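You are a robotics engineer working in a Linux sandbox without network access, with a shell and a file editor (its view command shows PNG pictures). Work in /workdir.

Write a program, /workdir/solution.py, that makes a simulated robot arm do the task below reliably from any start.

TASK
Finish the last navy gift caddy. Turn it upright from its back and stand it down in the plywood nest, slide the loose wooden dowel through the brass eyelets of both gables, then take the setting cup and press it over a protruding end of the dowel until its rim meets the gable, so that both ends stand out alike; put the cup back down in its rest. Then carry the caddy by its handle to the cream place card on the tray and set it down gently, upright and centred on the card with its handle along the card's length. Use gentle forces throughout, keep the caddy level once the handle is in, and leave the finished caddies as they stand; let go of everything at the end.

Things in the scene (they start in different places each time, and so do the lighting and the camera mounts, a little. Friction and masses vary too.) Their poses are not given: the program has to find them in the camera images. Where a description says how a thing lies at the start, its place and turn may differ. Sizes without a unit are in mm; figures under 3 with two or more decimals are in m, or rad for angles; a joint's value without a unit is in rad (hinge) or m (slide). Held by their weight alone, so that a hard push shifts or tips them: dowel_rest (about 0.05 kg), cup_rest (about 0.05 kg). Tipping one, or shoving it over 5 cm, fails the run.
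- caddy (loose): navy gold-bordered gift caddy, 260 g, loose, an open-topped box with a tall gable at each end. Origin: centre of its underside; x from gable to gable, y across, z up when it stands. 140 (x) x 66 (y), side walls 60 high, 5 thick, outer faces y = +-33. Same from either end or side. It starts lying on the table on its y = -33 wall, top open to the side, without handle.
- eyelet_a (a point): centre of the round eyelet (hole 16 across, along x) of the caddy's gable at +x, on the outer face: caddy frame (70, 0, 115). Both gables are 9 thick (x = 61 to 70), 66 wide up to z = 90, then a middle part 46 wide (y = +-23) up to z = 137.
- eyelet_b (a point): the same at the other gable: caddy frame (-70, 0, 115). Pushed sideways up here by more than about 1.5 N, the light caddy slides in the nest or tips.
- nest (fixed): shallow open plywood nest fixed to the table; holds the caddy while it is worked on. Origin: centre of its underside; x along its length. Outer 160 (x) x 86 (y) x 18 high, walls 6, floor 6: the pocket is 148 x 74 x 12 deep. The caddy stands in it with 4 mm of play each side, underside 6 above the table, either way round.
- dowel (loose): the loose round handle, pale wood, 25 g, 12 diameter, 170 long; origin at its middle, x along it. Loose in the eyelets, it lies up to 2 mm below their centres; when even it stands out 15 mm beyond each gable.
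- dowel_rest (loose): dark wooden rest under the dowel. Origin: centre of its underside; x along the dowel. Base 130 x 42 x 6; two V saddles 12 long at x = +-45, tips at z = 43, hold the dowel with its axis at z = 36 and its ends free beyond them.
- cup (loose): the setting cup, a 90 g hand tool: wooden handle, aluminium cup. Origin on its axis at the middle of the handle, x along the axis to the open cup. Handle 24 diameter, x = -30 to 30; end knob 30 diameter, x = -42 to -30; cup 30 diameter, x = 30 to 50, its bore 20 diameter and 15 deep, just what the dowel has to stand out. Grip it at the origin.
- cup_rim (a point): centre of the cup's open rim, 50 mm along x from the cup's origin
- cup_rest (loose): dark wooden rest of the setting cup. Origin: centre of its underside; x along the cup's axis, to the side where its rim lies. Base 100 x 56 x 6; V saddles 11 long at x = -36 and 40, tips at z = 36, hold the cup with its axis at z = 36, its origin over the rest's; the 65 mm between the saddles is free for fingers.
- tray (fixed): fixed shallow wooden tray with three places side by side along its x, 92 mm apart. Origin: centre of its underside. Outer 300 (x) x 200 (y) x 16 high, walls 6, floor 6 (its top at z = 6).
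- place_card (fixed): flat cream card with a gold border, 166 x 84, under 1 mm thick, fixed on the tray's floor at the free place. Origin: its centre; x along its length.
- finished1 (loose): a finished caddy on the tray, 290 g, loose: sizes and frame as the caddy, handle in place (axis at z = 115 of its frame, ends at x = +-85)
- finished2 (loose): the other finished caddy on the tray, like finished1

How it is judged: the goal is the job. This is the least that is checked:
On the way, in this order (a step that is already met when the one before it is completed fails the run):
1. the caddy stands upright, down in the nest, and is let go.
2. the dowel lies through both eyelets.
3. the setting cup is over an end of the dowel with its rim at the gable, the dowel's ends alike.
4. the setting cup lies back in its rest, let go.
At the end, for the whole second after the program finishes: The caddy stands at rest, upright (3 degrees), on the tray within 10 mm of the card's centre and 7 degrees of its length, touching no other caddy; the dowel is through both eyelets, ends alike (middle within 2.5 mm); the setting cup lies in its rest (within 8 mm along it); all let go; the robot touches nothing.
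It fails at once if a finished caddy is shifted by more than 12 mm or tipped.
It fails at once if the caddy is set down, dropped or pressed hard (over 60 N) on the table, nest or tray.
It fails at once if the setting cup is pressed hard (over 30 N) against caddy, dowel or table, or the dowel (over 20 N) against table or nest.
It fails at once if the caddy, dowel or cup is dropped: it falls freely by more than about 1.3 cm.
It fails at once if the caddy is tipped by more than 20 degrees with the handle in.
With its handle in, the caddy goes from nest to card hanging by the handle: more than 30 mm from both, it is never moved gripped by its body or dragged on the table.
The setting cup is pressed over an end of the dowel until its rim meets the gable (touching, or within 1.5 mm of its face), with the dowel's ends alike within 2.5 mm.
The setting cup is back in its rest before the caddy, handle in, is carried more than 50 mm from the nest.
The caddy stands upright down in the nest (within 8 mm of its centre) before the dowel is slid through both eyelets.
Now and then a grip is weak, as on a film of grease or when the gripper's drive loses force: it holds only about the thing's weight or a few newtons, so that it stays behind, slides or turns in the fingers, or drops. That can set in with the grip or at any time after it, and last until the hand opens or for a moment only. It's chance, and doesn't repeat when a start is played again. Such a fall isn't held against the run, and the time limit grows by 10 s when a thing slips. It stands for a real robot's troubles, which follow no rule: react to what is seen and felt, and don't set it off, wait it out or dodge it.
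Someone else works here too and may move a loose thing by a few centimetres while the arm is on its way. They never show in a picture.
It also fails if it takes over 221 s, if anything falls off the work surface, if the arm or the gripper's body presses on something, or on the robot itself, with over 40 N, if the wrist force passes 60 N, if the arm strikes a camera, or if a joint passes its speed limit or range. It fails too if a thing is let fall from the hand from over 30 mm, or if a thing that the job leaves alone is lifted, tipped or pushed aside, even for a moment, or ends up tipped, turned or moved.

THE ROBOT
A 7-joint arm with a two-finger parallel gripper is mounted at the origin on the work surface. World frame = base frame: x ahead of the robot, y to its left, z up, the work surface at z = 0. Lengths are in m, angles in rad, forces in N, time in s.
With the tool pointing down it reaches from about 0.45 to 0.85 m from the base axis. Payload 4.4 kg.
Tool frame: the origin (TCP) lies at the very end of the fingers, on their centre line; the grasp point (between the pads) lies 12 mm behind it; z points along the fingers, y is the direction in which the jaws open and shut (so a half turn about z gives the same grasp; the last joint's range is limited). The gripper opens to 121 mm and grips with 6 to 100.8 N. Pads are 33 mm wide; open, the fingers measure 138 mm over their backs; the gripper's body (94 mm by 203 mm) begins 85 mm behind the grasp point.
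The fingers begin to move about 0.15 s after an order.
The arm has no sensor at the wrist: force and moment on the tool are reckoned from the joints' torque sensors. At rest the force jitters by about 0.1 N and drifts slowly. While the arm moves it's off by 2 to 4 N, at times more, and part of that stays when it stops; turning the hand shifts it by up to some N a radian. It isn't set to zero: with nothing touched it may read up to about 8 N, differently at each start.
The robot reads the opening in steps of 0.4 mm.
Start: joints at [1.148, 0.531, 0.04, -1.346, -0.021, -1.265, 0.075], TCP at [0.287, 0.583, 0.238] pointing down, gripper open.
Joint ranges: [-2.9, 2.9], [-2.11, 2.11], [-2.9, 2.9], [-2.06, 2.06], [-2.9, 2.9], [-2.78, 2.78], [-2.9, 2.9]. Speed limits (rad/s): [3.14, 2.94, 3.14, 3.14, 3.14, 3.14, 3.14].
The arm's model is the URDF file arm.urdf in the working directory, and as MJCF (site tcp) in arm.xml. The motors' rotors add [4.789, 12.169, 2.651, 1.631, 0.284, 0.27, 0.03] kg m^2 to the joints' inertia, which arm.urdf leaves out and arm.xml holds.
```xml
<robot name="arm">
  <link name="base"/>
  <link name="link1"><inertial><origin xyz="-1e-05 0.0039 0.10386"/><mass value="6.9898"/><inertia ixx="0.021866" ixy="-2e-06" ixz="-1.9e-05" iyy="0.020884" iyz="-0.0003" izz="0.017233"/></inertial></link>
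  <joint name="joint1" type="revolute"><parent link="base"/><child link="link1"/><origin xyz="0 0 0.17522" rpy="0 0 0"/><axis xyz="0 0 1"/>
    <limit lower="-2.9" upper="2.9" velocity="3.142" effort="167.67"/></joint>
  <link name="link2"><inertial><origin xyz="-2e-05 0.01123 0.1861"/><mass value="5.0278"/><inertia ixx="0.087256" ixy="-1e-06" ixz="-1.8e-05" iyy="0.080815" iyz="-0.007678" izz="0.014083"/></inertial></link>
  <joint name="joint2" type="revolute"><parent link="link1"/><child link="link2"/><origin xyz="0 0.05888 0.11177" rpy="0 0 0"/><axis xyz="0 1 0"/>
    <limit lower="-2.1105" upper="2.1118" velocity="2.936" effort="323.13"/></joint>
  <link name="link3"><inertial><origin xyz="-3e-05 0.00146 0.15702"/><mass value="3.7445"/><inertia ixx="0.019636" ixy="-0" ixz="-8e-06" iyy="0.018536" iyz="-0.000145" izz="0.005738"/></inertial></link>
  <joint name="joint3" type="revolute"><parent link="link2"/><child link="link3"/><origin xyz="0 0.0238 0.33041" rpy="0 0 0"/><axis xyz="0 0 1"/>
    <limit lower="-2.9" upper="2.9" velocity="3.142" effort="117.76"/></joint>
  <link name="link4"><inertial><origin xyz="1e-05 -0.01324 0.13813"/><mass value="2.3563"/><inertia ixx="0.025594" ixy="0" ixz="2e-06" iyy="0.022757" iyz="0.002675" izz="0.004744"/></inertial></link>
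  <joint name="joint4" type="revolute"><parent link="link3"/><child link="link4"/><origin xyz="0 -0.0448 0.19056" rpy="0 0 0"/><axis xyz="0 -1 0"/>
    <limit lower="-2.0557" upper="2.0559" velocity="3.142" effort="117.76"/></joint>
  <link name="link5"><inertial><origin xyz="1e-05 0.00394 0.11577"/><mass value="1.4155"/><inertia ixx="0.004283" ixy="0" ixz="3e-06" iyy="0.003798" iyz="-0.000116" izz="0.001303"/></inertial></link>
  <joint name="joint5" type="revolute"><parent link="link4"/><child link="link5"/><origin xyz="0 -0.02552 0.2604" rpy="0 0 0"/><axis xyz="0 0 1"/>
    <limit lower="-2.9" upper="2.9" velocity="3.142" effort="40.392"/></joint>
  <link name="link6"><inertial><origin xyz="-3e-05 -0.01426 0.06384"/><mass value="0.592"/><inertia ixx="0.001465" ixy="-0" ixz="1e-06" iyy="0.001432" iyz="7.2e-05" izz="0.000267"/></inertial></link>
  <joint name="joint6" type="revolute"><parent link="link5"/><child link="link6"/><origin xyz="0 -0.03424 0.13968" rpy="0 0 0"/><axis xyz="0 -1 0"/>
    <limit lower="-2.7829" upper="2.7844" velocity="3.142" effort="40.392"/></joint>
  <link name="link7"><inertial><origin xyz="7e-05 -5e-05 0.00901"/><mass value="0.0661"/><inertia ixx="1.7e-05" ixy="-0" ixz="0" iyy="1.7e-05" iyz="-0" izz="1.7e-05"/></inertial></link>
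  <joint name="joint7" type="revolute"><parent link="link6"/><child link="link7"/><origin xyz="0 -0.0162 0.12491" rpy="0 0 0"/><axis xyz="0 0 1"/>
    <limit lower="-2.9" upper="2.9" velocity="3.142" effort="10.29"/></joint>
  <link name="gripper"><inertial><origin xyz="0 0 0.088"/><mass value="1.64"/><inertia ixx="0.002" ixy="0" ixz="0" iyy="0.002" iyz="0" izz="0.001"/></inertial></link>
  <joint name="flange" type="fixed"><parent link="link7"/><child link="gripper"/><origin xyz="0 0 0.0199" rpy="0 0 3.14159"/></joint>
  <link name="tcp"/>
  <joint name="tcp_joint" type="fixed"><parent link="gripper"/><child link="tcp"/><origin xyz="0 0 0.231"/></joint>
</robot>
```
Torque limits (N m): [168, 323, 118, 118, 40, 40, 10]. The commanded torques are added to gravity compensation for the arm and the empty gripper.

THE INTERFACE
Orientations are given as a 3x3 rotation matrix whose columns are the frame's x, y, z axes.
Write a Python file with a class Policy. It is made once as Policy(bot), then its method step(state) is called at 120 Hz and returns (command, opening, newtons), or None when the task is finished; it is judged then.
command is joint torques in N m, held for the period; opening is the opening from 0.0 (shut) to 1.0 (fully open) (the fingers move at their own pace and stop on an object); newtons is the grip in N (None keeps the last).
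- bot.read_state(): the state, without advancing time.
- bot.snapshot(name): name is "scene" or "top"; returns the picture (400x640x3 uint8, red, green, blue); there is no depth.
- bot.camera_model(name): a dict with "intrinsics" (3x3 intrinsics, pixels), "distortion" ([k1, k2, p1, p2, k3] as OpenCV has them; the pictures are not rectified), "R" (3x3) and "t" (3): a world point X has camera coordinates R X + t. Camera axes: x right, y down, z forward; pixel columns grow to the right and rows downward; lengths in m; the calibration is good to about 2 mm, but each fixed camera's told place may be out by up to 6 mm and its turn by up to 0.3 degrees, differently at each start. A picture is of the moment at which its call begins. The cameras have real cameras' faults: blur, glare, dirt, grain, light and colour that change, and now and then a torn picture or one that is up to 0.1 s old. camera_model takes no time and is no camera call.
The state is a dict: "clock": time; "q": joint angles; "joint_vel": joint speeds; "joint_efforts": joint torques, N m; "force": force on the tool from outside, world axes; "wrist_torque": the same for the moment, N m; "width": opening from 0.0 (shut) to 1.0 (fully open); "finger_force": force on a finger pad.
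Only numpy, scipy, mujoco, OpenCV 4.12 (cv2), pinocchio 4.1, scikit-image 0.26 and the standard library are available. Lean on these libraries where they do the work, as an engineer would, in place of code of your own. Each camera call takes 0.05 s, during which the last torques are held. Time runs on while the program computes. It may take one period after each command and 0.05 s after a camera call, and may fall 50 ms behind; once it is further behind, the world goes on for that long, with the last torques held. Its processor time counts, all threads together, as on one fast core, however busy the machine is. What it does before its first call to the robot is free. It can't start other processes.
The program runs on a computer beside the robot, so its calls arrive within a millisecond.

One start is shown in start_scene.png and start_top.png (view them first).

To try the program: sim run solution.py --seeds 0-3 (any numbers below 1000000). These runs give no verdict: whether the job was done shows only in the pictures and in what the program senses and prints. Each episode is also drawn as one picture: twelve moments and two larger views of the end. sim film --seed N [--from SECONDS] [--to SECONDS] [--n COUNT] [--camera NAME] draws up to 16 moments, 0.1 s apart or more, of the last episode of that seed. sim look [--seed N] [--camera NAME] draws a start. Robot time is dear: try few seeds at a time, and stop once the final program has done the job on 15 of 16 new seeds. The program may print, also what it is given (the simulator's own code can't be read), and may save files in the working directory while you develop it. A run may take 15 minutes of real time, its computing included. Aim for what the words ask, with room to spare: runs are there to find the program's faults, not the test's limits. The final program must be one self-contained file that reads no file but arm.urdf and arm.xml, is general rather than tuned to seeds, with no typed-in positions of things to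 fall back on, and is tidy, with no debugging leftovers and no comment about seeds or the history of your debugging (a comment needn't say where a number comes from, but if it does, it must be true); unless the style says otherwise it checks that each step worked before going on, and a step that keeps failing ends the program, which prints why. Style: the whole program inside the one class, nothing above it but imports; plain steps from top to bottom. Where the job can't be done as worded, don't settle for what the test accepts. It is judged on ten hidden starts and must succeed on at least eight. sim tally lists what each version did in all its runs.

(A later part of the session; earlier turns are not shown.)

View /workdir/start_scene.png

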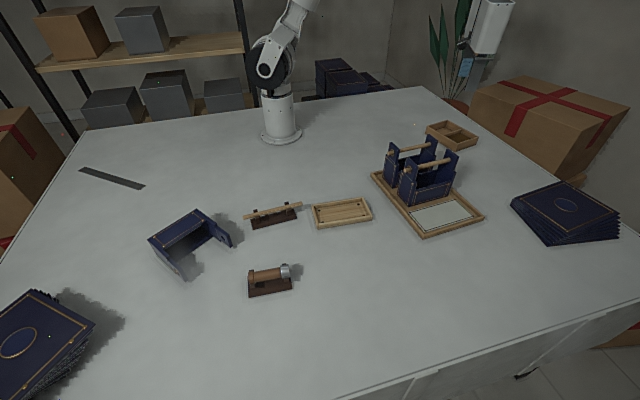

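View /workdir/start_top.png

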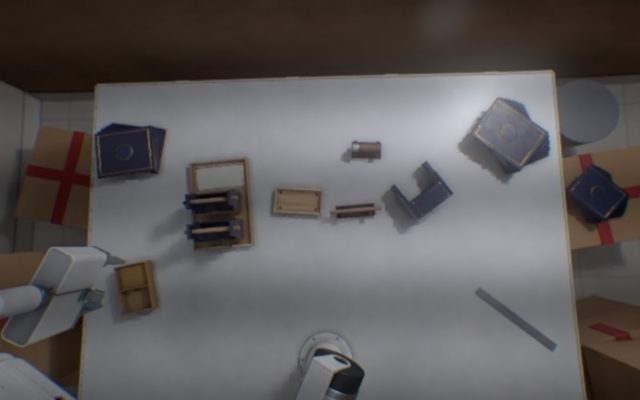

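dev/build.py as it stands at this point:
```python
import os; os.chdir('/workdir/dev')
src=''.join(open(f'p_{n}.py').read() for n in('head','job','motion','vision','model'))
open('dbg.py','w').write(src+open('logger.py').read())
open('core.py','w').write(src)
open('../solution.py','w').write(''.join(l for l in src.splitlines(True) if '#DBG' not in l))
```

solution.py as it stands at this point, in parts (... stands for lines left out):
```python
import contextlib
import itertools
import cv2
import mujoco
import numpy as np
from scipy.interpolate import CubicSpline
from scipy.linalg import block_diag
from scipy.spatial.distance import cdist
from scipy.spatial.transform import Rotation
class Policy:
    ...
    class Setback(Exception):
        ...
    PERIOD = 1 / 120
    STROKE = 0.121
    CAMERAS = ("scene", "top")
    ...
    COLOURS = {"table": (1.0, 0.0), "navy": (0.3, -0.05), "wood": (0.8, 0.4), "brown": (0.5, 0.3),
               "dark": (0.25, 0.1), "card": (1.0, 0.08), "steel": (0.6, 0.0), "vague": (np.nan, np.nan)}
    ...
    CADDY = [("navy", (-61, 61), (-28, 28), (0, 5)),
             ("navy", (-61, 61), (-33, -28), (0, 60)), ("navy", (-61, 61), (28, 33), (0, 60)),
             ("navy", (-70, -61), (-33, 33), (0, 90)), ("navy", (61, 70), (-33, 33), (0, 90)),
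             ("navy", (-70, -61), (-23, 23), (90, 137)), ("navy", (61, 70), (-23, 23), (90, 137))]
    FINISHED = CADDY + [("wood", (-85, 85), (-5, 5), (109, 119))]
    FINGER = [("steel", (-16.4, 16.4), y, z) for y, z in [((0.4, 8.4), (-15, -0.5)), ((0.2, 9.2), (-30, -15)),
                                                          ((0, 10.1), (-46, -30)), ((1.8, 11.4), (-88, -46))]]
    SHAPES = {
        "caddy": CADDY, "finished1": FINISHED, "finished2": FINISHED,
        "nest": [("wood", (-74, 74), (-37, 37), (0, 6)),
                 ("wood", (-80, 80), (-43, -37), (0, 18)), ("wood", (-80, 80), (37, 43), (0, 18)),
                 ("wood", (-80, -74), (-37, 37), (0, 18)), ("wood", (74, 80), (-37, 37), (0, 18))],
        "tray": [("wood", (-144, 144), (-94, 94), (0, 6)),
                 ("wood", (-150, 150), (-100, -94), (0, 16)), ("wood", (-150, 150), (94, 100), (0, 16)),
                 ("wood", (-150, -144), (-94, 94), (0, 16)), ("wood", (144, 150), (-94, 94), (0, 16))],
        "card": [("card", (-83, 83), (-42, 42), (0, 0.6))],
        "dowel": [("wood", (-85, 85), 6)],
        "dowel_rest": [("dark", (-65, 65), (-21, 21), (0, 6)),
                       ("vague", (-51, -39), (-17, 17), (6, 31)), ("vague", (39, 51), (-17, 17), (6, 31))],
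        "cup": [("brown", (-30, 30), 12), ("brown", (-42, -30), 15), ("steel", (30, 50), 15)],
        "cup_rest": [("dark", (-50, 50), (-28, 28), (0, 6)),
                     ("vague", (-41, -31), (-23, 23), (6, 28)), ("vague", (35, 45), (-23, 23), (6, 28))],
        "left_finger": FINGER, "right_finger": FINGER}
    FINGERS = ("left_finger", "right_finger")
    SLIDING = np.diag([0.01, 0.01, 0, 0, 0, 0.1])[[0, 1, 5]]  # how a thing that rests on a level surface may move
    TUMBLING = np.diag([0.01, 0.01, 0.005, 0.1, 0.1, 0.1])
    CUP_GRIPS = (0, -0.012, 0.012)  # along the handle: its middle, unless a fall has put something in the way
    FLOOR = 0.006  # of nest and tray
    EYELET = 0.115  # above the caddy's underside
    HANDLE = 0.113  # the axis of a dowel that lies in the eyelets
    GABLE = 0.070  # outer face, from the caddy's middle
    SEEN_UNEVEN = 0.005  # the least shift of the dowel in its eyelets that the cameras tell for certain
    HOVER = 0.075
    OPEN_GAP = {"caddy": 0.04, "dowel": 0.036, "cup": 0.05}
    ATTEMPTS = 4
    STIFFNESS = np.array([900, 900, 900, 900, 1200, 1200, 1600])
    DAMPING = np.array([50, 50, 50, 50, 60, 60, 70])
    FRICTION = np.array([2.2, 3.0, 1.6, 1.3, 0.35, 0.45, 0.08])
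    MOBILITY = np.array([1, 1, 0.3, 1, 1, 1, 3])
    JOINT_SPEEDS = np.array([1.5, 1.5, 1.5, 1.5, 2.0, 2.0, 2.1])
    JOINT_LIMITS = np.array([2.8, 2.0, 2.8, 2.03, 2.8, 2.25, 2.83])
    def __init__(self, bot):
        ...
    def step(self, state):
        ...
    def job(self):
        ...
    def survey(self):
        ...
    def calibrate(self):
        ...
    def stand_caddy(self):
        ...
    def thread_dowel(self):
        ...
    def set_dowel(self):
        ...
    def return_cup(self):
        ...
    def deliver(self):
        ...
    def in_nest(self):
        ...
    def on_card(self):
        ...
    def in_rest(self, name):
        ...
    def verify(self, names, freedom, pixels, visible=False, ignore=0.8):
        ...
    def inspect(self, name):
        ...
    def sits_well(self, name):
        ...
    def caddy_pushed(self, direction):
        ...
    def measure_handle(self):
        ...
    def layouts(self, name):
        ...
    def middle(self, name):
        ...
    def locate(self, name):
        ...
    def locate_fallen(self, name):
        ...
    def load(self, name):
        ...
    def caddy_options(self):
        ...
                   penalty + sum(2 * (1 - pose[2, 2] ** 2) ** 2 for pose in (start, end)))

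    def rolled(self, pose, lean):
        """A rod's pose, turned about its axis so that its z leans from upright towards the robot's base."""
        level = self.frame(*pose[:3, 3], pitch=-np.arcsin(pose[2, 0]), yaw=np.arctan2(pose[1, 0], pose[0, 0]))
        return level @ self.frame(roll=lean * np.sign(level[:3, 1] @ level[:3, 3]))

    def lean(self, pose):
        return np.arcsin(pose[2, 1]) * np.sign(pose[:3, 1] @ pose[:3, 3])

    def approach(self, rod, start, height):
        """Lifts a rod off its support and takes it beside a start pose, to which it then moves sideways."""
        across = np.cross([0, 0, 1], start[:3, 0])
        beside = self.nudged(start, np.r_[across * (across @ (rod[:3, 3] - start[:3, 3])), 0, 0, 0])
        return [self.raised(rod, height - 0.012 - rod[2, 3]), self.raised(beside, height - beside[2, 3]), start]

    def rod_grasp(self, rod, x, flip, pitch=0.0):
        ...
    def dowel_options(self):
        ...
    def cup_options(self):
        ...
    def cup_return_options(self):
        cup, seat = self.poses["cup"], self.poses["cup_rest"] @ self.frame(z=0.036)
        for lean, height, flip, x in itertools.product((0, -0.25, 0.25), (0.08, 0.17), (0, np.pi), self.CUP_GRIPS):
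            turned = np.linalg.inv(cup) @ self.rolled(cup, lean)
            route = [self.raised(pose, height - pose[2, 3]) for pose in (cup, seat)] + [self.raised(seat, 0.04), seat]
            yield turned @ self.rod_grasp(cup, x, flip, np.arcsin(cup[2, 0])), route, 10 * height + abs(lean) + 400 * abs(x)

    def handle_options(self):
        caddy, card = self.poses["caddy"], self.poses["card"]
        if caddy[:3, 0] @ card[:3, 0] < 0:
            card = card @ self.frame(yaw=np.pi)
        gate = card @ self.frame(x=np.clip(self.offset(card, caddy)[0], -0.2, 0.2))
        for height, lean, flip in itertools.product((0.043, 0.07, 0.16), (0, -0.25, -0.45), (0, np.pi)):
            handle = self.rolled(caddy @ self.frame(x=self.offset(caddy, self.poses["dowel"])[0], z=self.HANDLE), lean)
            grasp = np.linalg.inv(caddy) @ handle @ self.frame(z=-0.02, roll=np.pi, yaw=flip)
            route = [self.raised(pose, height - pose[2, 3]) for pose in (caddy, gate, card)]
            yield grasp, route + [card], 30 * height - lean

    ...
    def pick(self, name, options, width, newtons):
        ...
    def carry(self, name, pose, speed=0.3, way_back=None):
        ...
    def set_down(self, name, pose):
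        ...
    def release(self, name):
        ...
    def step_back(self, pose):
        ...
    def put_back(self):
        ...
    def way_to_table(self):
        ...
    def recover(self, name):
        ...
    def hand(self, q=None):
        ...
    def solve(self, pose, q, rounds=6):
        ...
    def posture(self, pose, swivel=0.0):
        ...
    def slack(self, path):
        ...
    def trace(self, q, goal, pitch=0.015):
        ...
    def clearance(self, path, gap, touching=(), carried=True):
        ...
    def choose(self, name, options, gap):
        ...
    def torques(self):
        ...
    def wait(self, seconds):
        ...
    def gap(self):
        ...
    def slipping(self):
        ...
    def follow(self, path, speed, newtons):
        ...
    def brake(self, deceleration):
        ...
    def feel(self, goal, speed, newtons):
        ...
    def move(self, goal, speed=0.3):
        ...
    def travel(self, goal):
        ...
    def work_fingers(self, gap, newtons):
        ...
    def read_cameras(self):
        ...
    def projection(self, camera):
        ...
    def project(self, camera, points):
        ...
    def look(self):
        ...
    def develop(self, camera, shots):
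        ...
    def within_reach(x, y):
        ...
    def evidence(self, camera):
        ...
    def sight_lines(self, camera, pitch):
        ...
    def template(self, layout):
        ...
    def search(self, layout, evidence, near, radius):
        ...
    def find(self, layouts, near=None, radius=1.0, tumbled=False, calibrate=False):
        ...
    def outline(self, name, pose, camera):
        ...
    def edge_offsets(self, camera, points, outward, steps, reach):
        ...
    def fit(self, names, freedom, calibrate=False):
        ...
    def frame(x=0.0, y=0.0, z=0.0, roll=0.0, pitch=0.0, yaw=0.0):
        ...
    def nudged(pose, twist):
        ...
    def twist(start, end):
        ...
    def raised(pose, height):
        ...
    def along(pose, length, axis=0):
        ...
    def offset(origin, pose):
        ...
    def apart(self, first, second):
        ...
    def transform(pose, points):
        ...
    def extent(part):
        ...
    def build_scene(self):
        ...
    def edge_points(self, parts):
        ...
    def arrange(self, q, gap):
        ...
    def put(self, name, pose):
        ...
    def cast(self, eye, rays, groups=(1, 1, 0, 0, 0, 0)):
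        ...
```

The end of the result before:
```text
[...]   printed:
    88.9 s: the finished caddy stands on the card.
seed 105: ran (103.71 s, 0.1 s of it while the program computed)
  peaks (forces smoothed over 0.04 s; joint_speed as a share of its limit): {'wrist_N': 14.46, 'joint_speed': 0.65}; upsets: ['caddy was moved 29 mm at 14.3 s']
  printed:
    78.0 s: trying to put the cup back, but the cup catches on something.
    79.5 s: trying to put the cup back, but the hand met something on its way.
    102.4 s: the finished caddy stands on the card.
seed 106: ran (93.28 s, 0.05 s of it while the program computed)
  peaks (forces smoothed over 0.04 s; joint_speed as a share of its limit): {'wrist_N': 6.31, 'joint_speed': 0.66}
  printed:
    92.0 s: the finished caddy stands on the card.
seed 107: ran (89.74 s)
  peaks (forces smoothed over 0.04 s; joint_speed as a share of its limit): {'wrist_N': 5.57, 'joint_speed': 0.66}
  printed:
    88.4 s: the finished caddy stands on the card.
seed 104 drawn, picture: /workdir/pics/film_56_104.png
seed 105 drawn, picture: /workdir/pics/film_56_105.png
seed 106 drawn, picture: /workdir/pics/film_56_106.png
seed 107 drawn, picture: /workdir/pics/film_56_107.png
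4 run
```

```bash
cd /workdir && sim film --seed 105 --from 66 --to 90 --n 16 --camera scene; sim film --seed 105 --from 73 --to 81 --n 12 --camera top
```

```text
picture: /workdir/pics/part_3_105.png
picture: /workdir/pics/part_4_105.png
```

View /workdir/pics/part_3_105.png

View /workdir/pics/part_4_105.png

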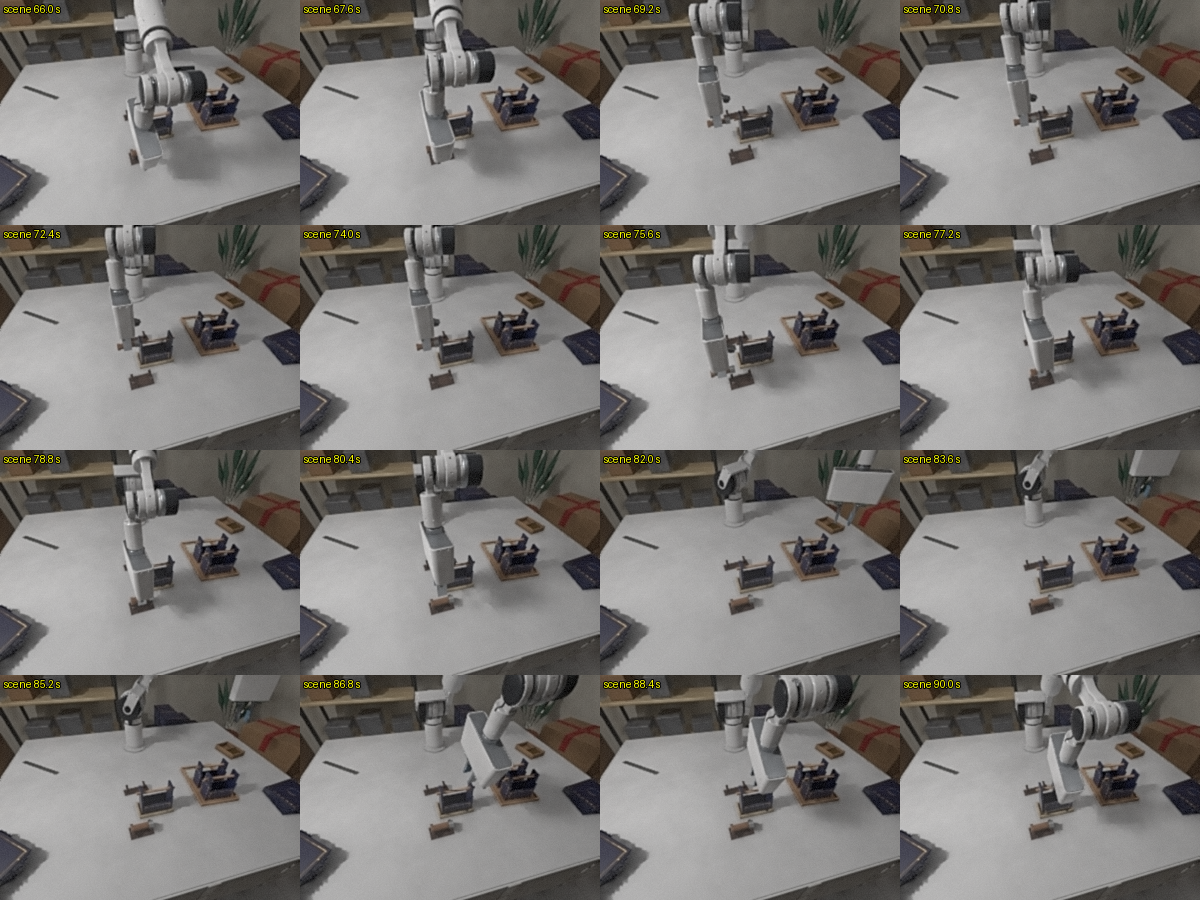

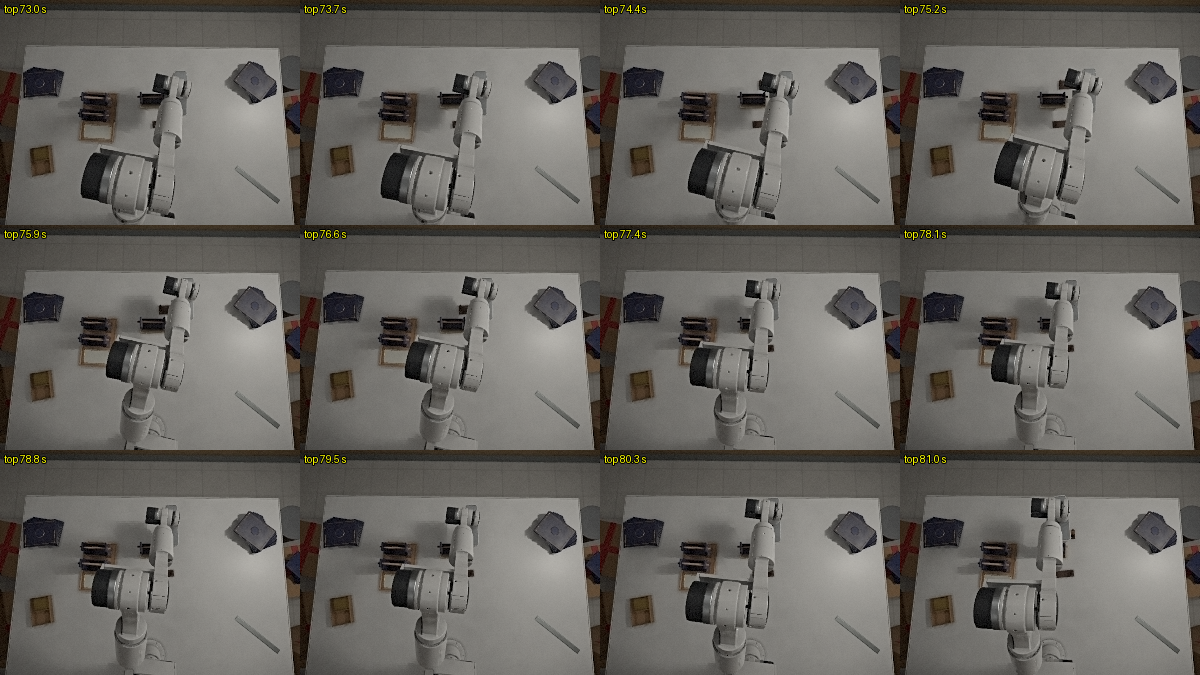

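```bash
cd /workdir && sim run dev/dbg.py --seeds 105; ls -t dev/data | head -2; cat dev/rl.py | head -60
```

```text
seed 105: ran (119.74 s, 0.28 s of it while the program computed)
  peaks (forces smoothed over 0.04 s; joint_speed as a share of its limit): {'wrist_N': 10.69, 'joint_speed': 0.65}; upsets: ['caddy was moved 29 mm at 14.5 s']
  printed:
    KEY 486567
    66.9 s: trying to set the dowel with the cup, but the cup slipped in the fingers.
    93.9 s: trying to put the cup back, but the cup catches on something.
    95.4 s: trying to put the cup back, but the hand met something on its way.
    118.4 s: the finished caddy stands on the card.
seed 105 drawn, picture: /workdir/pics/film_57_105.png
1 run
run_486567.pkl
run_146909.pkl
import pickle,sys,numpy as np,cv2,os
sys.path.insert(0,'/workdir/dev'); os.chdir('/workdir')
from core import Policy
from plot import plot
np.set_printoptions(precision=2,suppress=True,linewidth=200)
def load(key):
    f=open(f'/workdir/dev/data/run_{key}.pkl','rb'); D={'log':[],'view':[],'note':[],'told':[]}
    try:
        while 1: k,v=pickle.load(f); D[k].append(v)
    except Exception: pass
    D['log']=np.vstack(D['log']); return D
def run(g):
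    try:
        while 1: next(g)
    except StopIteration as e: return e.value
class Bot:
    def __init__(s,D): s.D=D
    def camera_model(s,c): return s.D['told'][0][c]
    def read_state(s): return dict(q=s.D['log'][0,1:8],force=np.zeros(3),clock=0.)
Policy.note=lambda s,*a:print('  ',*a)
def at(D,t,p=None):
    p=p or Policy(Bot(D)); v=min(D['view'],key=lambda v:abs(v['t']-t))
    p.poses=dict(v['poses']); p.held=dict(v['held']); p.camera_poses=dict(v['cams']); p.view={'q':v['q'],'gap':v['gap']}; p.target=v['q']; p.t=v['t']
    p.raw={c:[cv2.imdecode(v['im'][c],1)]*3 for c in p.CAMERAS}
    for c in p.CAMERAS: p.view[c]=p.develop(c,p.raw[c])
    return p
def tile(p,name,c,size=450,span=.3,dots=True):
    poses=p.arrange(p.view['q'],p.view['gap']); ctr=p.transform(poses[name],[[0,0,.06*(name=='caddy')]])
    u=p.project(c,ctr)[0]; S=np.linalg.norm(ctr-p.camera_poses[c][:3,3])*size/span/p.intrinsics[c][0,0]
    im=cv2.remap(np.median(p.raw[c],0).astype(np.uint8),*p.rectifiers[c],cv2.INTER_CUBIC)[...,::-1]; im=np.clip(im*(170/np.percentile(im[150:300,200:450],70)),0,255).astype(np.uint8)
    A=np.array([[S,0,size/2-S*u[0]],[0,S,size/2-S*u[1]]]); o=cv2.warpAffine(im,A,(size,size),flags=cv2.INTER_CUBIC)
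    for n in ('caddy','dowel','cup') if dots else ():
        if n not in poses: continue
        P,ow,st,_=p.outline(n,poses[n],c)
        if len(P):
            off=p.edge_offsets(c,P,ow,st,1.2)[0]
            for X,e in zip(p.project(c,P),off): cv2.circle(o,tuple(np.rint(A@np.r_[X,1]).astype(int)),1,(0,255,0) if abs(e)<1 else (0,0,255),-1)
    cv2.putText(o,f'{p.t:.1f} {name}',(3,15),0,.55,(0,255,255),2); return o
def sheet(tiles,n=4,fn='/tmp/m.png'):
    tiles=tiles+[0*tiles[0]]*(-len(tiles)%n); cv2.imwrite(fn,np.vstack([np.hstack(tiles[i:i+n]) for i in range(0,len(tiles),n)]))
def curves(D,t0=0,t1=999):
    L=D['log']; L=L[(L[:,0]>t0)&(L[:,0]<t1)]; p=Policy(Bot(D)); H=np.array([p.hand(q)[:3,3] for q in L[:,1:8]]); T=np.array([p.hand(q)[:3,3] for q in L[:,8:15]])
    plot(L[:,0],[('pos',H),('perr',(T-H)*1e3),('qerr',(L[:,8:15]-L[:,1:8])*1e3),('force',L[:,15:18]),('mom',L[:,18:21]),('gap',np.minimum(L[:,21]*121,50)),('ff',L[:,22])])
if __name__=='__main__':
    D=load(sys.argv[1]); a=sys.argv[2:]
    if not a: print(*[n for n in D['note'] if float(n.split()[0])>float(os.environ.get('T',0))],sep='\n'); curves(D)
    elif a[0]=='c': curves(D,float(a[1]),float(a[2]))
    else:
        t0,t1=float(a[1]),float(a[2]); p=None; T=[]
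        for v in D['view']:
            if t0<=v['t']<=t1:
                p=at(D,v['t'],p); n=a[0] if a[0]!='-' else next(iter(p.held),'caddy')
                T+=[tile(p,n,c,span=float(a[3]) if len(a)>3 else .3) for c in p.CAMERAS]
        sheet(T)
```

```bash
cd /workdir && T=85 python dev/rl.py 486567; python dev/rl.py 486567 c 91 97; python dev/rl.py 486567 cup 60 103 0.2
```

View /tmp/p.png

```text
85.6 fit cup 3 1.000 0.867 28 [ 0.58 -0.4   1.55  0.01 32.94  8.43]
89.6 fit caddy 2 0.945 0.536 77 [-1.59  0.   -0.18 -0.    2.54  0.  ]
89.6 pushed 1.296
92.3 fit caddy 3 0.941 0.439 225 [-1.03  0.42  0.   -0.    0.    0.98]
92.3 fit dowel 1 0.917 0.000 135 [ 0.57 -0.    0.    0.    0.    0.  ]
92.3 handle 0.000 0.568
92.3 DONE set the dowel with the cup
92.4 fit cup_rest 3 1.000 0.442 61 [-0.31  1.09  0.    0.    0.   -9.64]
100.3 fit cup 3 0.577 1.114 106 [  3.8   -1.12   1.18   9.24  -0.   -29.87]
100.4 fit cup 6 0.557 0.547 117 [  0.4    0.11   1.66  -3.41 -78.47  -5.24]
100.4 fit cup 3 0.689 0.972 97 [-3.29 -0.61 -1.02 -9.11  0.   29.46]
100.5 fit cup 6 0.767 1.594 99 [  -3.43   -1.81    2.57   -2.49 -152.92  -96.04]
100.5 fit cup 3 0.792 1.585 100 [  -0.02    3.19    0.01  -34.05    0.   -110.08]
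100.6 fit cup 6 0.856 1.003 107 [  0.67  -2.02   3.5    2.81 116.14  61.45]
100.6 fit cup 3 0.433 1.275 120 [-3.8  -1.52  1.17 -0.41 -0.   -1.33]
100.7 fit cup 6 0.498 1.702 121 [  4.27   1.83   3.11   2.49 164.69 -90.88]
100.7 fit cup_rest 3 0.943 0.732 170 [  0.28   1.18   0.     0.     0.   -55.34]
100.8 fit cup_rest 3 0.624 0.589 179 [ 0.38 -0.02  0.    0.    0.   53.53]
100.8 fit cup_rest 6 0.645 0.328 178 [  1.17  -0.05   0.96 -16.74 -21.88   8.6 ]
100.8 find ['cup_rest', 'cup'] [((0.58), 0.84), ((0.72), 0.8), ((0.81), 0.8), ((0.45), 0.73), ((0.94), 0.72), ((0.62), 0.69)]
100.8 recovered cup [-0.05 -1.    0.    0.71  1.   -0.05  0.   -0.1   0.    0.    1.    0.04]
100.9 fit cup_rest 3 1.000 0.161 73 [-0.12 -0.4   0.    0.    0.   -5.03]
100.9 fit caddy 3 0.954 0.045 267 [ 0.03 -0.08  0.    0.   -0.   -1.69]
101.0 fit caddy 3 0.954 0.045 267 [ 0.03 -0.08  0.    0.   -0.   -1.69]
101.0 fit dowel 1 0.955 0.095 170 [0.34 0.   0.   0.   0.   0.  ]
101.0 handle -0.000 0.337
101.0 DONE put the cup back
101.1 plan caddy 2.430 [ 0.02  0.81  0.04 -1.09 -0.01 -1.69  1.62] [[-0.0, -0.435, -0.9], [0.0, -0.009, 0.095]]
104.1 fit caddy 3 0.932 2.114 117 [  1.75  -8.48  -0.    -0.     0.   180.78]
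104.2 fit caddy 3 0.934 2.314 85 [   1.89    9.7    -0.      0.     -0.   -209.44]
104.2 fit caddy 3 0.493 0.450 60 [ 1.09  0.07  0.   -0.    0.    0.35]
104.2 find ['caddy', 'dowel'] [((0.93), 0.34), ((0.93), 0.26), ((0.49), 0.26)]
104.2 moved caddy True 3.164
105.7 gap 11.212 39.998
106.8 fit caddy 3 0.884 0.323 88 [ 0.08 -0.3  -0.61 -0.01 -7.54  3.64]
115.4 set down caddy -4.217
118.4 fit caddy 3 0.982 0.335 223 [-0.31  0.89 -0.    0.    0.   -2.25]
118.4 fit dowel 1 0.955 0.074 100 [-1.49 -0.   -0.    0.    0.    0.  ]
118.4 handle 0.337 -1.151
118.4 DONE carry the caddy to the card
```

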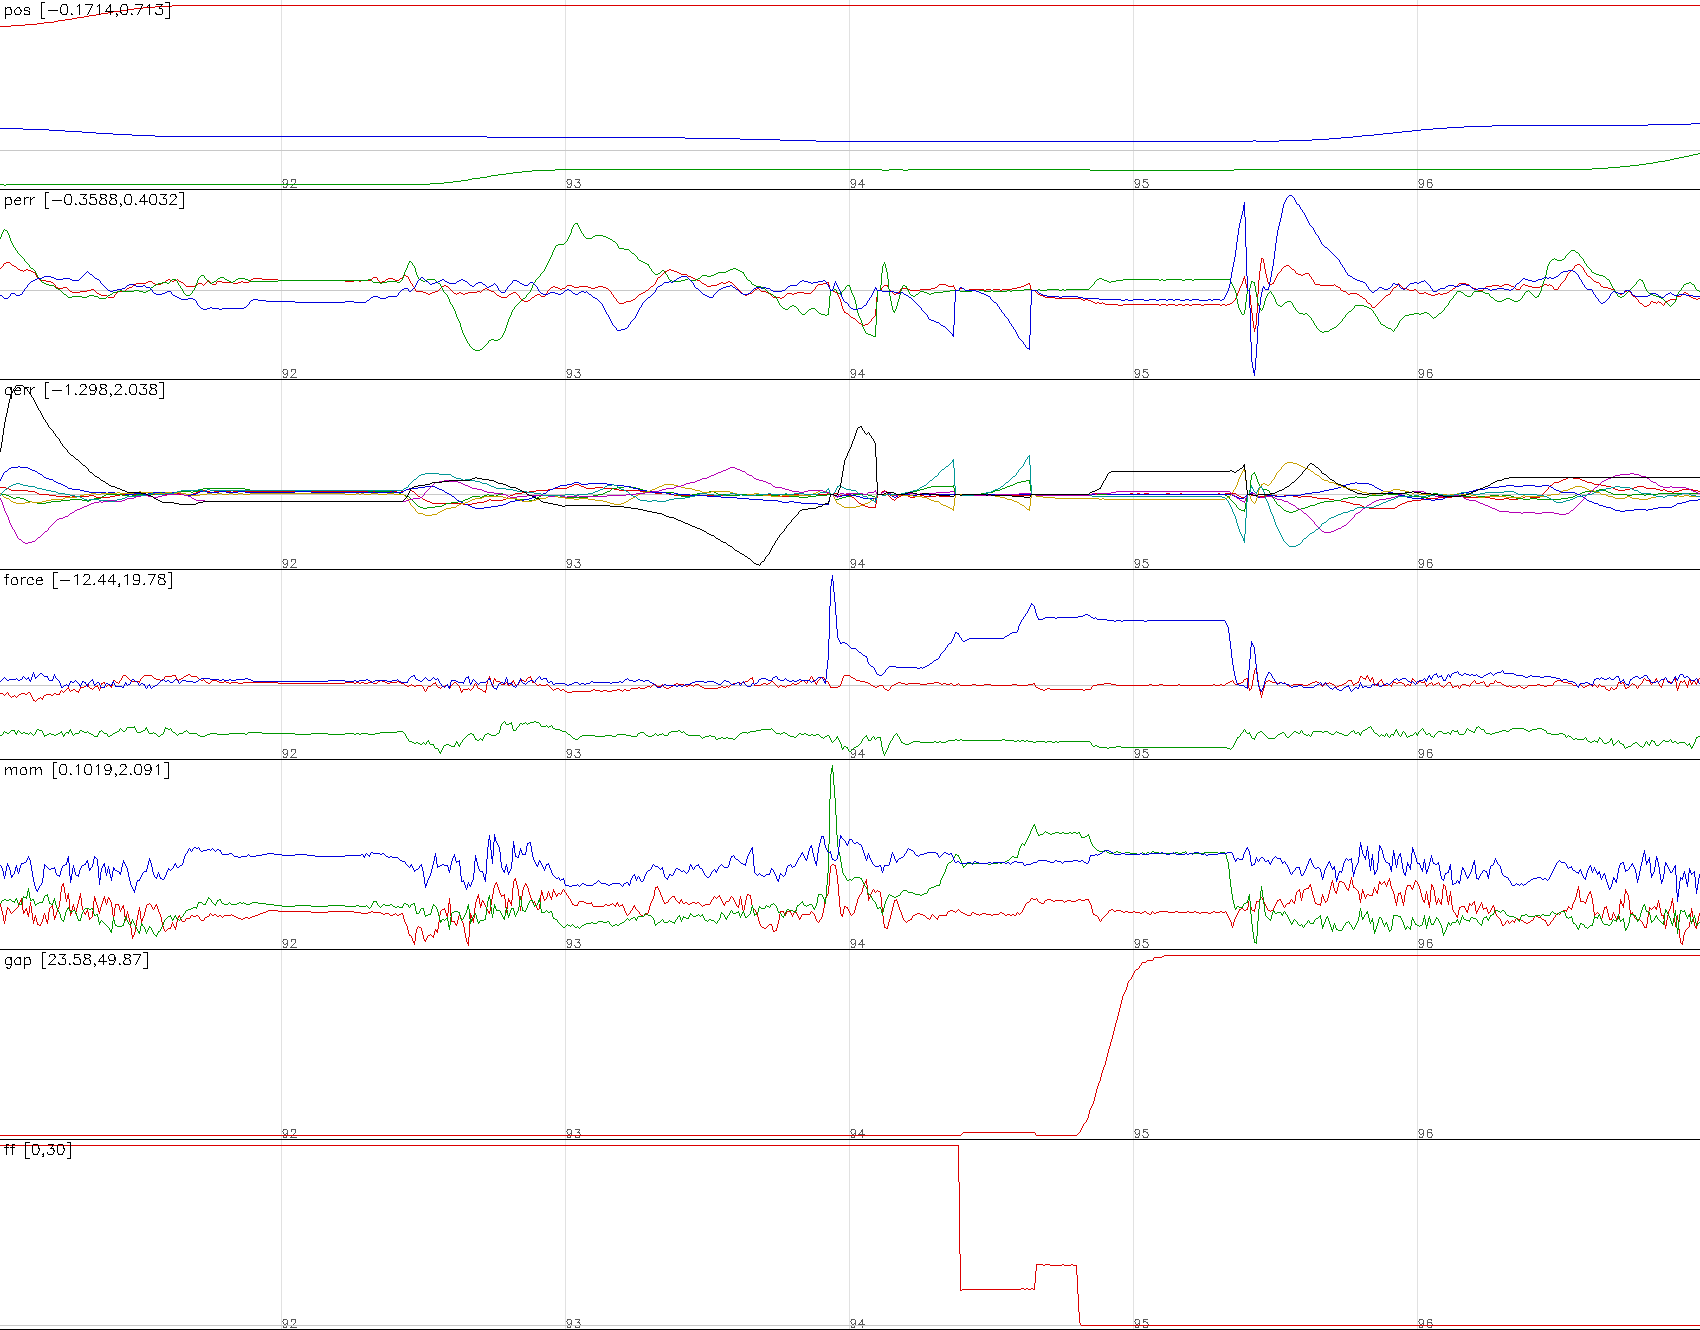

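```bash
cd /workdir && cat dev/tp3.py; cat > /tmp/t.py <<'E'
import sys; sys.path.insert(0,'/workdir/dev')
from rl import *
import mujoco
D=load('486567'); p=at(D,92.3); L=D['log']
for t in (93.5,93.92,94.6):
    q=L[np.argmin(abs(L[:,0]-t)),1:8]
    print(t,p.hand(q)[:3,3]*1e3,p.hand(q)[:3,2],p.clearance([q],0.024,carried=False))
    for c in p.scene_data.contact: print('   ',p.owner[c.geom],round(c.dist*1e3,1))
print(p.poses['cup_rest'],p.poses['nest'])
E
python /tmp/t.py; grep -n "def return_cup" -A22 dev/p_job.py; grep -n "self.lean(" dev/p_*.py; cat dev/tp.py
```

```text
from rl import *
def why(p,n,opts,gap):
  opts=list(opts)
  for sw in (0,-.7,.7):
    for k,(grasp,route,cost) in enumerate(opts):
        pose=p.poses[n]@grasp; a=p.posture(p.raised(pose,p.HOVER),sw)
        h=f'{sw} {k} side{grasp[0,3]:.2f} lean{grasp[1,2]:.2f} toolz{(route[-1]@grasp)[:3,2]}'
        if (route[-1]@grasp)[0,2]>0 and not ALL: continue
        if a is None: print(h,'no posture'); continue
        legs=[[a]]
        for g in [pose]+[s@grasp for s in route]:
            legs.append(p.trace(legs[-1][-1],g,.04))
            if legs[-1] is None: break
        if legs[-1] is None: print(h,'leg',len(legs)-1,a,legs[-2][-1]); continue
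        room=[p.clearance(legs[1],gap,[n])]; p.held={n:np.linalg.inv(grasp)}
        room+=[p.clearance(l,.015,[],carried=l is not legs[2] and l is not legs[-1]) for l in legs[2:]]; p.held={}
        print(h,np.array(room)*1e3,round(p.slack(np.vstack(legs)),2))
ALL=0
if __name__=='__main__':
    D=load('967969'); p=at(D,11); why(p,'caddy',p.caddy_options(),.04)
93.5 [711.07 -97.2   57.94] [ 0.15  0.02 -0.99] -0.0051873097373965745
    ['gripper' 'caddy'] -5.2
    ['gripper' 'caddy'] -5.1
    ['gripper' 'caddy'] -0.4
    ['gripper' 'caddy'] -0.2
    ['gripper' 'caddy'] -0.3
    ['gripper' 'caddy'] 0.9
    ['gripper' 'caddy'] -0.4
    ['gripper' 'caddy'] 0.8
    ['dowel' 'gripper'] 13.7
    ['dowel' 'gripper'] 22.5
    ['cup_rest' 'left_finger'] 27.3
93.92 [711.06 -97.03  43.33] [ 0.15  0.02 -0.99] -0.011153958508491808
    ['gripper' 'caddy'] 27.2
    ['gripper' 'caddy'] 27.3
    ['gripper' 'caddy'] -11.2
    ['gripper' 'caddy'] -9.4
    ['gripper' 'caddy'] -9.7
    ['gripper' 'caddy'] -11.0
    ['gripper' 'caddy'] 24.1
    ['gripper' 'caddy'] 25.5
    ['gripper' 'caddy'] 24.1
    ['gripper' 'caddy'] 25.4
    ['gripper' 'caddy'] -0.3
    ['gripper' 'caddy'] 0.9
    ['gripper' 'caddy'] -0.4
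    ['gripper' 'caddy'] 0.8
    ['dowel' 'gripper'] -0.7
    ['dowel' 'gripper'] 17.7
    ['cup_rest' 'left_finger'] 19.0
    ['cup_rest' 'left_finger'] 19.8
    ['cup_rest' 'left_finger'] 26.9
    ['cup_rest' 'left_finger'] 18.9
    ['cup_rest' 'right_finger'] 17.5
    ['cup_rest' 'right_finger'] 18.9
94.6 [711.09 -97.69  42.51] [ 0.15  0.02 -0.99] -0.010457789895228716
    ['gripper' 'caddy'] 26.4
    ['gripper' 'caddy'] 26.5
    ['gripper' 'caddy'] -10.5
    ['gripper' 'caddy'] -8.7
    ['gripper' 'caddy'] -9.0
    ['gripper' 'caddy'] -10.3
    ['gripper' 'caddy'] 23.3
    ['gripper' 'caddy'] 24.7
    ['gripper' 'caddy'] 23.3
    ['gripper' 'caddy'] 24.6
    ['gripper' 'caddy'] -0.3
    ['gripper' 'caddy'] 0.9
    ['gripper' 'caddy'] -0.4
    ['gripper' 'caddy'] 0.8
    ['dowel' 'gripper'] -1.5
    ['dowel' 'gripper'] 17.6
    ['cup_rest' 'left_finger'] 18.0
    ['cup_rest' 'left_finger'] 29.3
    ['cup_rest' 'left_finger'] 18.8
    ['cup_rest' 'left_finger'] 26.0
    ['cup_rest' 'left_finger'] 23.0
    ['cup_rest' 'left_finger'] 23.6
    ['cup_rest' 'right_finger'] 16.7
    ['cup_rest' 'right_finger'] 27.1
    ['cup_rest' 'right_finger'] 26.7
    ['cup_rest' 'right_finger'] 25.9
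[[-0.05 -1.    0.    0.71]
 [ 1.   -0.05  0.   -0.1 ]
 [ 0.    0.    1.    0.  ]
 [ 0.    0.    0.    1.  ]] [[-0.02 -1.    0.    0.6 ]
 [ 1.   -0.02  0.   -0.01]
 [ 0.    0.    1.    0.  ]
 [ 0.    0.    0.    1.  ]]
127:    def return_cup(self):
128-        if not self.held and not self.in_rest("cup"):
129-            for pose in (yield from self.pick("cup", self.cup_return_options, 0.024, 30))[:-2]:
130-                yield from self.carry("cup", pose)
131-            yield from self.look()
132-        if self.held:
133-            if not (yield from self.verify(["cup_rest"], self.SLIDING, 4)):
134-                yield from self.find([{"cup_rest": np.eye(4)}], self.poses["cup_rest"], 0.06)
135-            seat = self.rolled(self.poses["cup_rest"] @ self.frame(z=0.036), self.lean(self.hand() @ self.held["cup"]))
136-            yield from self.carry("cup", self.raised(seat, 0.04))
137-            yield from self.set_down("cup", seat)
138-            yield from self.step_back(seat)
139-            if not (yield from self.verify(["cup"], self.SLIDING, 2, visible=True)) or not self.in_rest("cup"):
140-                raise self.Setback("the cup does not lie in its rest")
141-
142-    def deliver(self):
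143-        """Carries the caddy low by its handle, and lengthwise in between the finished ones."""
144-        uneven = self.offset(self.poses["caddy"], self.poses["dowel"])[0]
145-        if not self.on_card() or abs(uneven) > self.SEEN_UNEVEN:
146-            lifted, gate, above, seat = yield from self.pick("caddy", self.handle_options, 0.012, 40)
147-            if abs(uneven) > self.SEEN_UNEVEN:  # a fall has shifted the handle
148-                yield from self.move(self.raised(self.hand(), 0.002))
149-                yield from self.move(self.nudged(self.hand(), self.along(self.poses["caddy"], -uneven)), 0.02)
dev/p_job.py:135:            seat = self.rolled(self.poses["cup_rest"] @ self.frame(z=0.036), self.lean(self.hand() @ self.held["cup"]))
from rl import *
import time
d=pickle.load(open('dev/data/s_524385.pkl','rb'))
class B:
    def camera_model(s,c): return d['cam'][c]
    def read_state(s): return d['st']
LOG=[]; Policy.note=lambda s,*a:LOG.append(a)
PS=[pickle.load(open(f'dev/data/poses_{i}.pkl','rb')) for i in range(16)]
rng=np.random.default_rng(int(sys.argv[1])); p=Policy(B()); N=int(sys.argv[2]); k=0; st={}
groups=[['caddy'],['nest'],['dowel','dowel_rest'],['cup','cup_rest'],['tray','card','finished1','finished2']]
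import mujoco
def sep(p):
    p.held={}; p.arrange(p.home,.1); g=[[i for i in range(p.scene.ngeom) if p.owner[i] in G] for G in groups]
    return min(mujoco.mj_geomDistance(p.scene,p.scene_data,a,b,.1,None) for i in range(5) for j in range(i) for a in g[i] for b in g[j])
while k<N:
    p.poses={}; p.threaded=False; base=rng.integers(16)
    for G in groups:
        src=PS[base if rng.random()<.5 else rng.integers(16)]; j=p.frame(*rng.normal(0,.012 if G==['caddy'] else .005,2))
        for n in G: p.poses[n]=j@src[n]
    if sep(p)<.018: continue
    k+=1; out=[]; flag=0; desc=' '.join(f"{n}{np.r_[p.poses[n][:2,3]*1e3,np.degrees(np.arctan2(p.poses[n][1,0],p.poses[n][0,0]))].round()}" for n in('caddy','nest','dowel','cup','card'))
    p.target=np.array([.1,.7,0,-1.4,0,-1.2,1.5])
    for lab,n,o in(('c','caddy',p.caddy_options),('c2','caddy',p.caddy_options),('d','dowel',p.dowel_options),('u','cup',p.cup_options),('h','caddy',p.handle_options)):
        if lab=='c2' and p.in_nest(): continue
        t=time.process_time()
        try:
            grasp,route,q=run(p.choose(n,o(),p.OPEN_GAP[n])); out.append(f'{lab}:{LOG[-1][2]}'); st.setdefault(lab,[]).append((LOG[-1][2],time.process_time()-t,route[1][2,3],grasp[1,2]))
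            if n!='cup': p.poses[n]=route[-1]
            p.threaded|=n=='dowel'; flag|=LOG[-1][2]>8
        except p.Setback as e: out.append(lab+':FAIL'); flag=1; break
    if flag: print(desc,*out)
for l,v in st.items(): v=np.array(v); print(l,len(v),'cost',np.percentile(v[:,0],[50,90,100]),'time',np.percentile(v[:,1],[50,100]),'high',(v[:,2]>.1).mean())
```

```bash
cd /workdir/dev && python - <<'E'
from ed import F
j=F('job')
j.rep('''            seat = self.rolled(self.poses["cup_rest"] @ self.frame(z=0.036), self.lean(self.hand() @ self.held["cup"]))
''','''            seat = yield from self.cup_seat()
''')
j.rep('''    def lean(self, pose):
        return np.arcsin(pose[2, 1]) * np.sign(pose[:3, 1] @ pose[:3, 3])

''','')
j.rep('''    def handle_options(self):''','''    def cup_seat(self):
        """The held cup's pose in its rest, rolled if need be to keep the hand clear of the caddy."""
        grasp, seats = np.linalg.inv(self.held["cup"]), []
        for roll in (0, 0.15, -0.15, 0.3, -0.3, 0.5, -0.5):
            yield
            seat = self.rolled(self.poses["cup_rest"] @ self.frame(z=0.036), roll)
            across = self.trace(self.target, self.raised(seat, 0.04) @ grasp, 0.04)
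            down = None if across is None else self.trace(across[-1], seat @ grasp, 0.04)
            if down is not None:
                room = min(self.clearance(across, self.gap()), self.clearance(down, self.OPEN_GAP["cup"], carried=False))
                self.note("cup seat", roll, room * 1e3)  #DBG
                if room > 0.0005:
                    seats.append((abs(roll) + 300 * max(0, 0.01 - room), seat))
        if not seats:
            raise self.Setback("there is no clear way to the cup's rest")
        return min(seats, key=lambda option: option[0])[1]

    def handle_options(self):''')
E
cat ed.py; cd ..; python dev/build.py; grep -n "def note" -A3 dev/core.py; cat > /tmp/t.py <<'E'
import sys,glob,time; sys.path.insert(0,'/workdir/dev')
from rl import *
for key in '486567 538986 161582 967969 902201 361964 601204 502723 649311'.split():
    D=load(key)
    ts=[float(n.split()[0]) for n in D['note'] if 'DONE set the dowel' in n]
    if not ts: continue
    v=[v for v in D['view'] if v['t']<=ts[0]+.01][-1]
    p=at(D,v['t']); p.state={'width':v['gap']/.121}
    if 'cup' not in p.held: print(key,'nothing held'); continue
    R=[]; Policy.note=lambda s,*a:R.append(a[1:])
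    t=time.process_time(); s=run(p.cup_seat()); print(key,round(time.process_time()-t,3),np.array(R).T[1],(s@np.linalg.inv(p.held['cup']))[:3,2])
E
python /tmp/t.py
```

```text
class F:
    def __init__(s,n): s.fn=f'/workdir/dev/p_{n}.py'; s.t=open(s.fn).read()
    def rep(s,a,b):
        assert s.t.count(a)==1,(s.t.count(a),a)
        s.t=s.t.replace(a,b); s.save()
    def between(s,a,b,new):
        i=s.t.index(a); j=s.t.index(b,i) if b else len(s.t); s.t=s.t[:i]+new+s.t[j:]; s.save()
    def save(s): open(s.fn,'w').write(s.t)
486567 0.047 [  2.5  -11.05 -60.83 -11.05   1.23 -25.1 ] [-0.25 -0.01 -0.97]
538986 0.039 [ 9.14  5.12 13.98  1.65 14.6  12.34] [ 0.15 -0.01 -0.99]
161582 0.049 [ 9.14 13.98 14.6  12.34] [ 0.15  0.02 -0.99]
967969 0.039 [ 9.14  5.12 13.98 14.6  12.34] [ 0.15 -0.03 -0.99]
902201 0.062 [ 9.14  5.12 13.98  1.65 14.6  12.34] [ 0.15  0.02 -0.99]
601204 0.048 [ 9.27 12.74 12.71 12.47] [ 0.15  0.02 -0.99]
502723 0.048 [ 9.14 13.98 14.6  12.34] [ 0.15  0.01 -0.99]
649311 0.035 [ 9.14  5.12 13.98 14.6  12.34] [ 0.15 -0.02 -0.99]
```

```bash
cd /workdir && sed -i "s/^    k+=1; out=\[\]/    p.caddy_start=p.poses['caddy']; k+=1; out=[]/" dev/tp.py && cat > dev/tp4.py <<'E'
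from rl import *
D=load('486567'); p=at(D,92.3); base=dict(p.poses); p.held={}; p.threaded=True
LOG=[]; Policy.note=lambda s,*a:LOG.append(a)
p.target=np.array([.1,.7,0,-1.4,0,-1.2,1.5])
PS=[pickle.load(open(f'dev/data/poses_{i}.pkl','rb')) for i in range(16)]
for P in PS+[base]: print((np.r_[P['cup_rest'][:2,3],P['cup_rest'][:2,3]-P['nest'][:2,3],P['dowel_rest'][:2,3]-P['nest'][:2,3]]*1e3).round())
for dx in (.085,.095,.105,.115,.13):
    row=[]
    for dy in (-.12,-.09,-.06,-.03,0):
        p.poses=dict(base); r=base['cup_rest'].copy(); r[:2,3]=base['nest'][:2,3]+[dx,dy]; p.poses['cup_rest']=r; p.poses['cup']=r@p.frame(z=.036)
        try: g,_,_=run(p.choose('cup',p.cup_options(),.05)); row.append(f'{LOG[-1][2]:.1f}/{g[1,2]:.2f}')
        except p.Setback: row.append('FAIL')
    print(dx,row)
E
cd dev && python tp4.py; python tp.py 5 40
```

```text
[ 668. -184.  172. -301.  -27. -200.]
[ 673. -110.  128. -196.  -94. -191.]
[ 678. -106.  153. -144. -101. -130.]
[ 644. -121.   37. -223. -132. -234.]
[ 655. -197.   13. -209. -208. -100.]
[ 691. -135.   71. -180. -142.  -38.]
[ 671. -169.  131. -248. -112. -150.]
[ 640. -127.   56. -213.  -80. -179.]
[ 668.  -77.   86. -188. -125. -204.]
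[ 692. -187.  127. -272.  -88.  -82.]
[ 659. -162.   66. -186. -131.  -88.]
[ 665. -157.  115. -184. -105.  -54.]
[ 657. -118.   38. -202. -150. -189.]
[ 663. -132.   86. -200. -157. -160.]
[ 678. -208.  103. -281. -115.  -75.]
[ 666. -135.  124. -189. -106. -121.]
[ 709.  -97.  106.  -86. -139.  -64.]
0.085 ['3.3/0.25', '12.6/0.25', 'FAIL', '11.7/0.25', '3.3/0.25']
0.095 ['3.4/0.25', '12.6/0.25', 'FAIL', '11.8/0.25', '3.3/0.25']
0.105 ['3.4/0.25', '8.2/0.25', '7.3/0.25', '6.3/0.25', '3.4/0.25']
0.115 ['3.0/0.00', '3.4/0.25', '4.4/0.25', '3.4/0.25', '3.4/0.25']
0.13 ['2.5/0.00', '3.4/0.25', '3.4/0.25', '3.4/0.25', '2.9/0.00']
c 40 cost [3.44 3.72 4.01] time [0.39 0.68] high 0.0
d 40 cost [5.64 5.86 6.04] time [0.82 1.45] high 0.0
u 40 cost [2.73 3.25 3.98] time [0.15 0.28] high 0.0
h 40 cost [1.98 2.27 2.56] time [0.02 0.11] high 0.0
```

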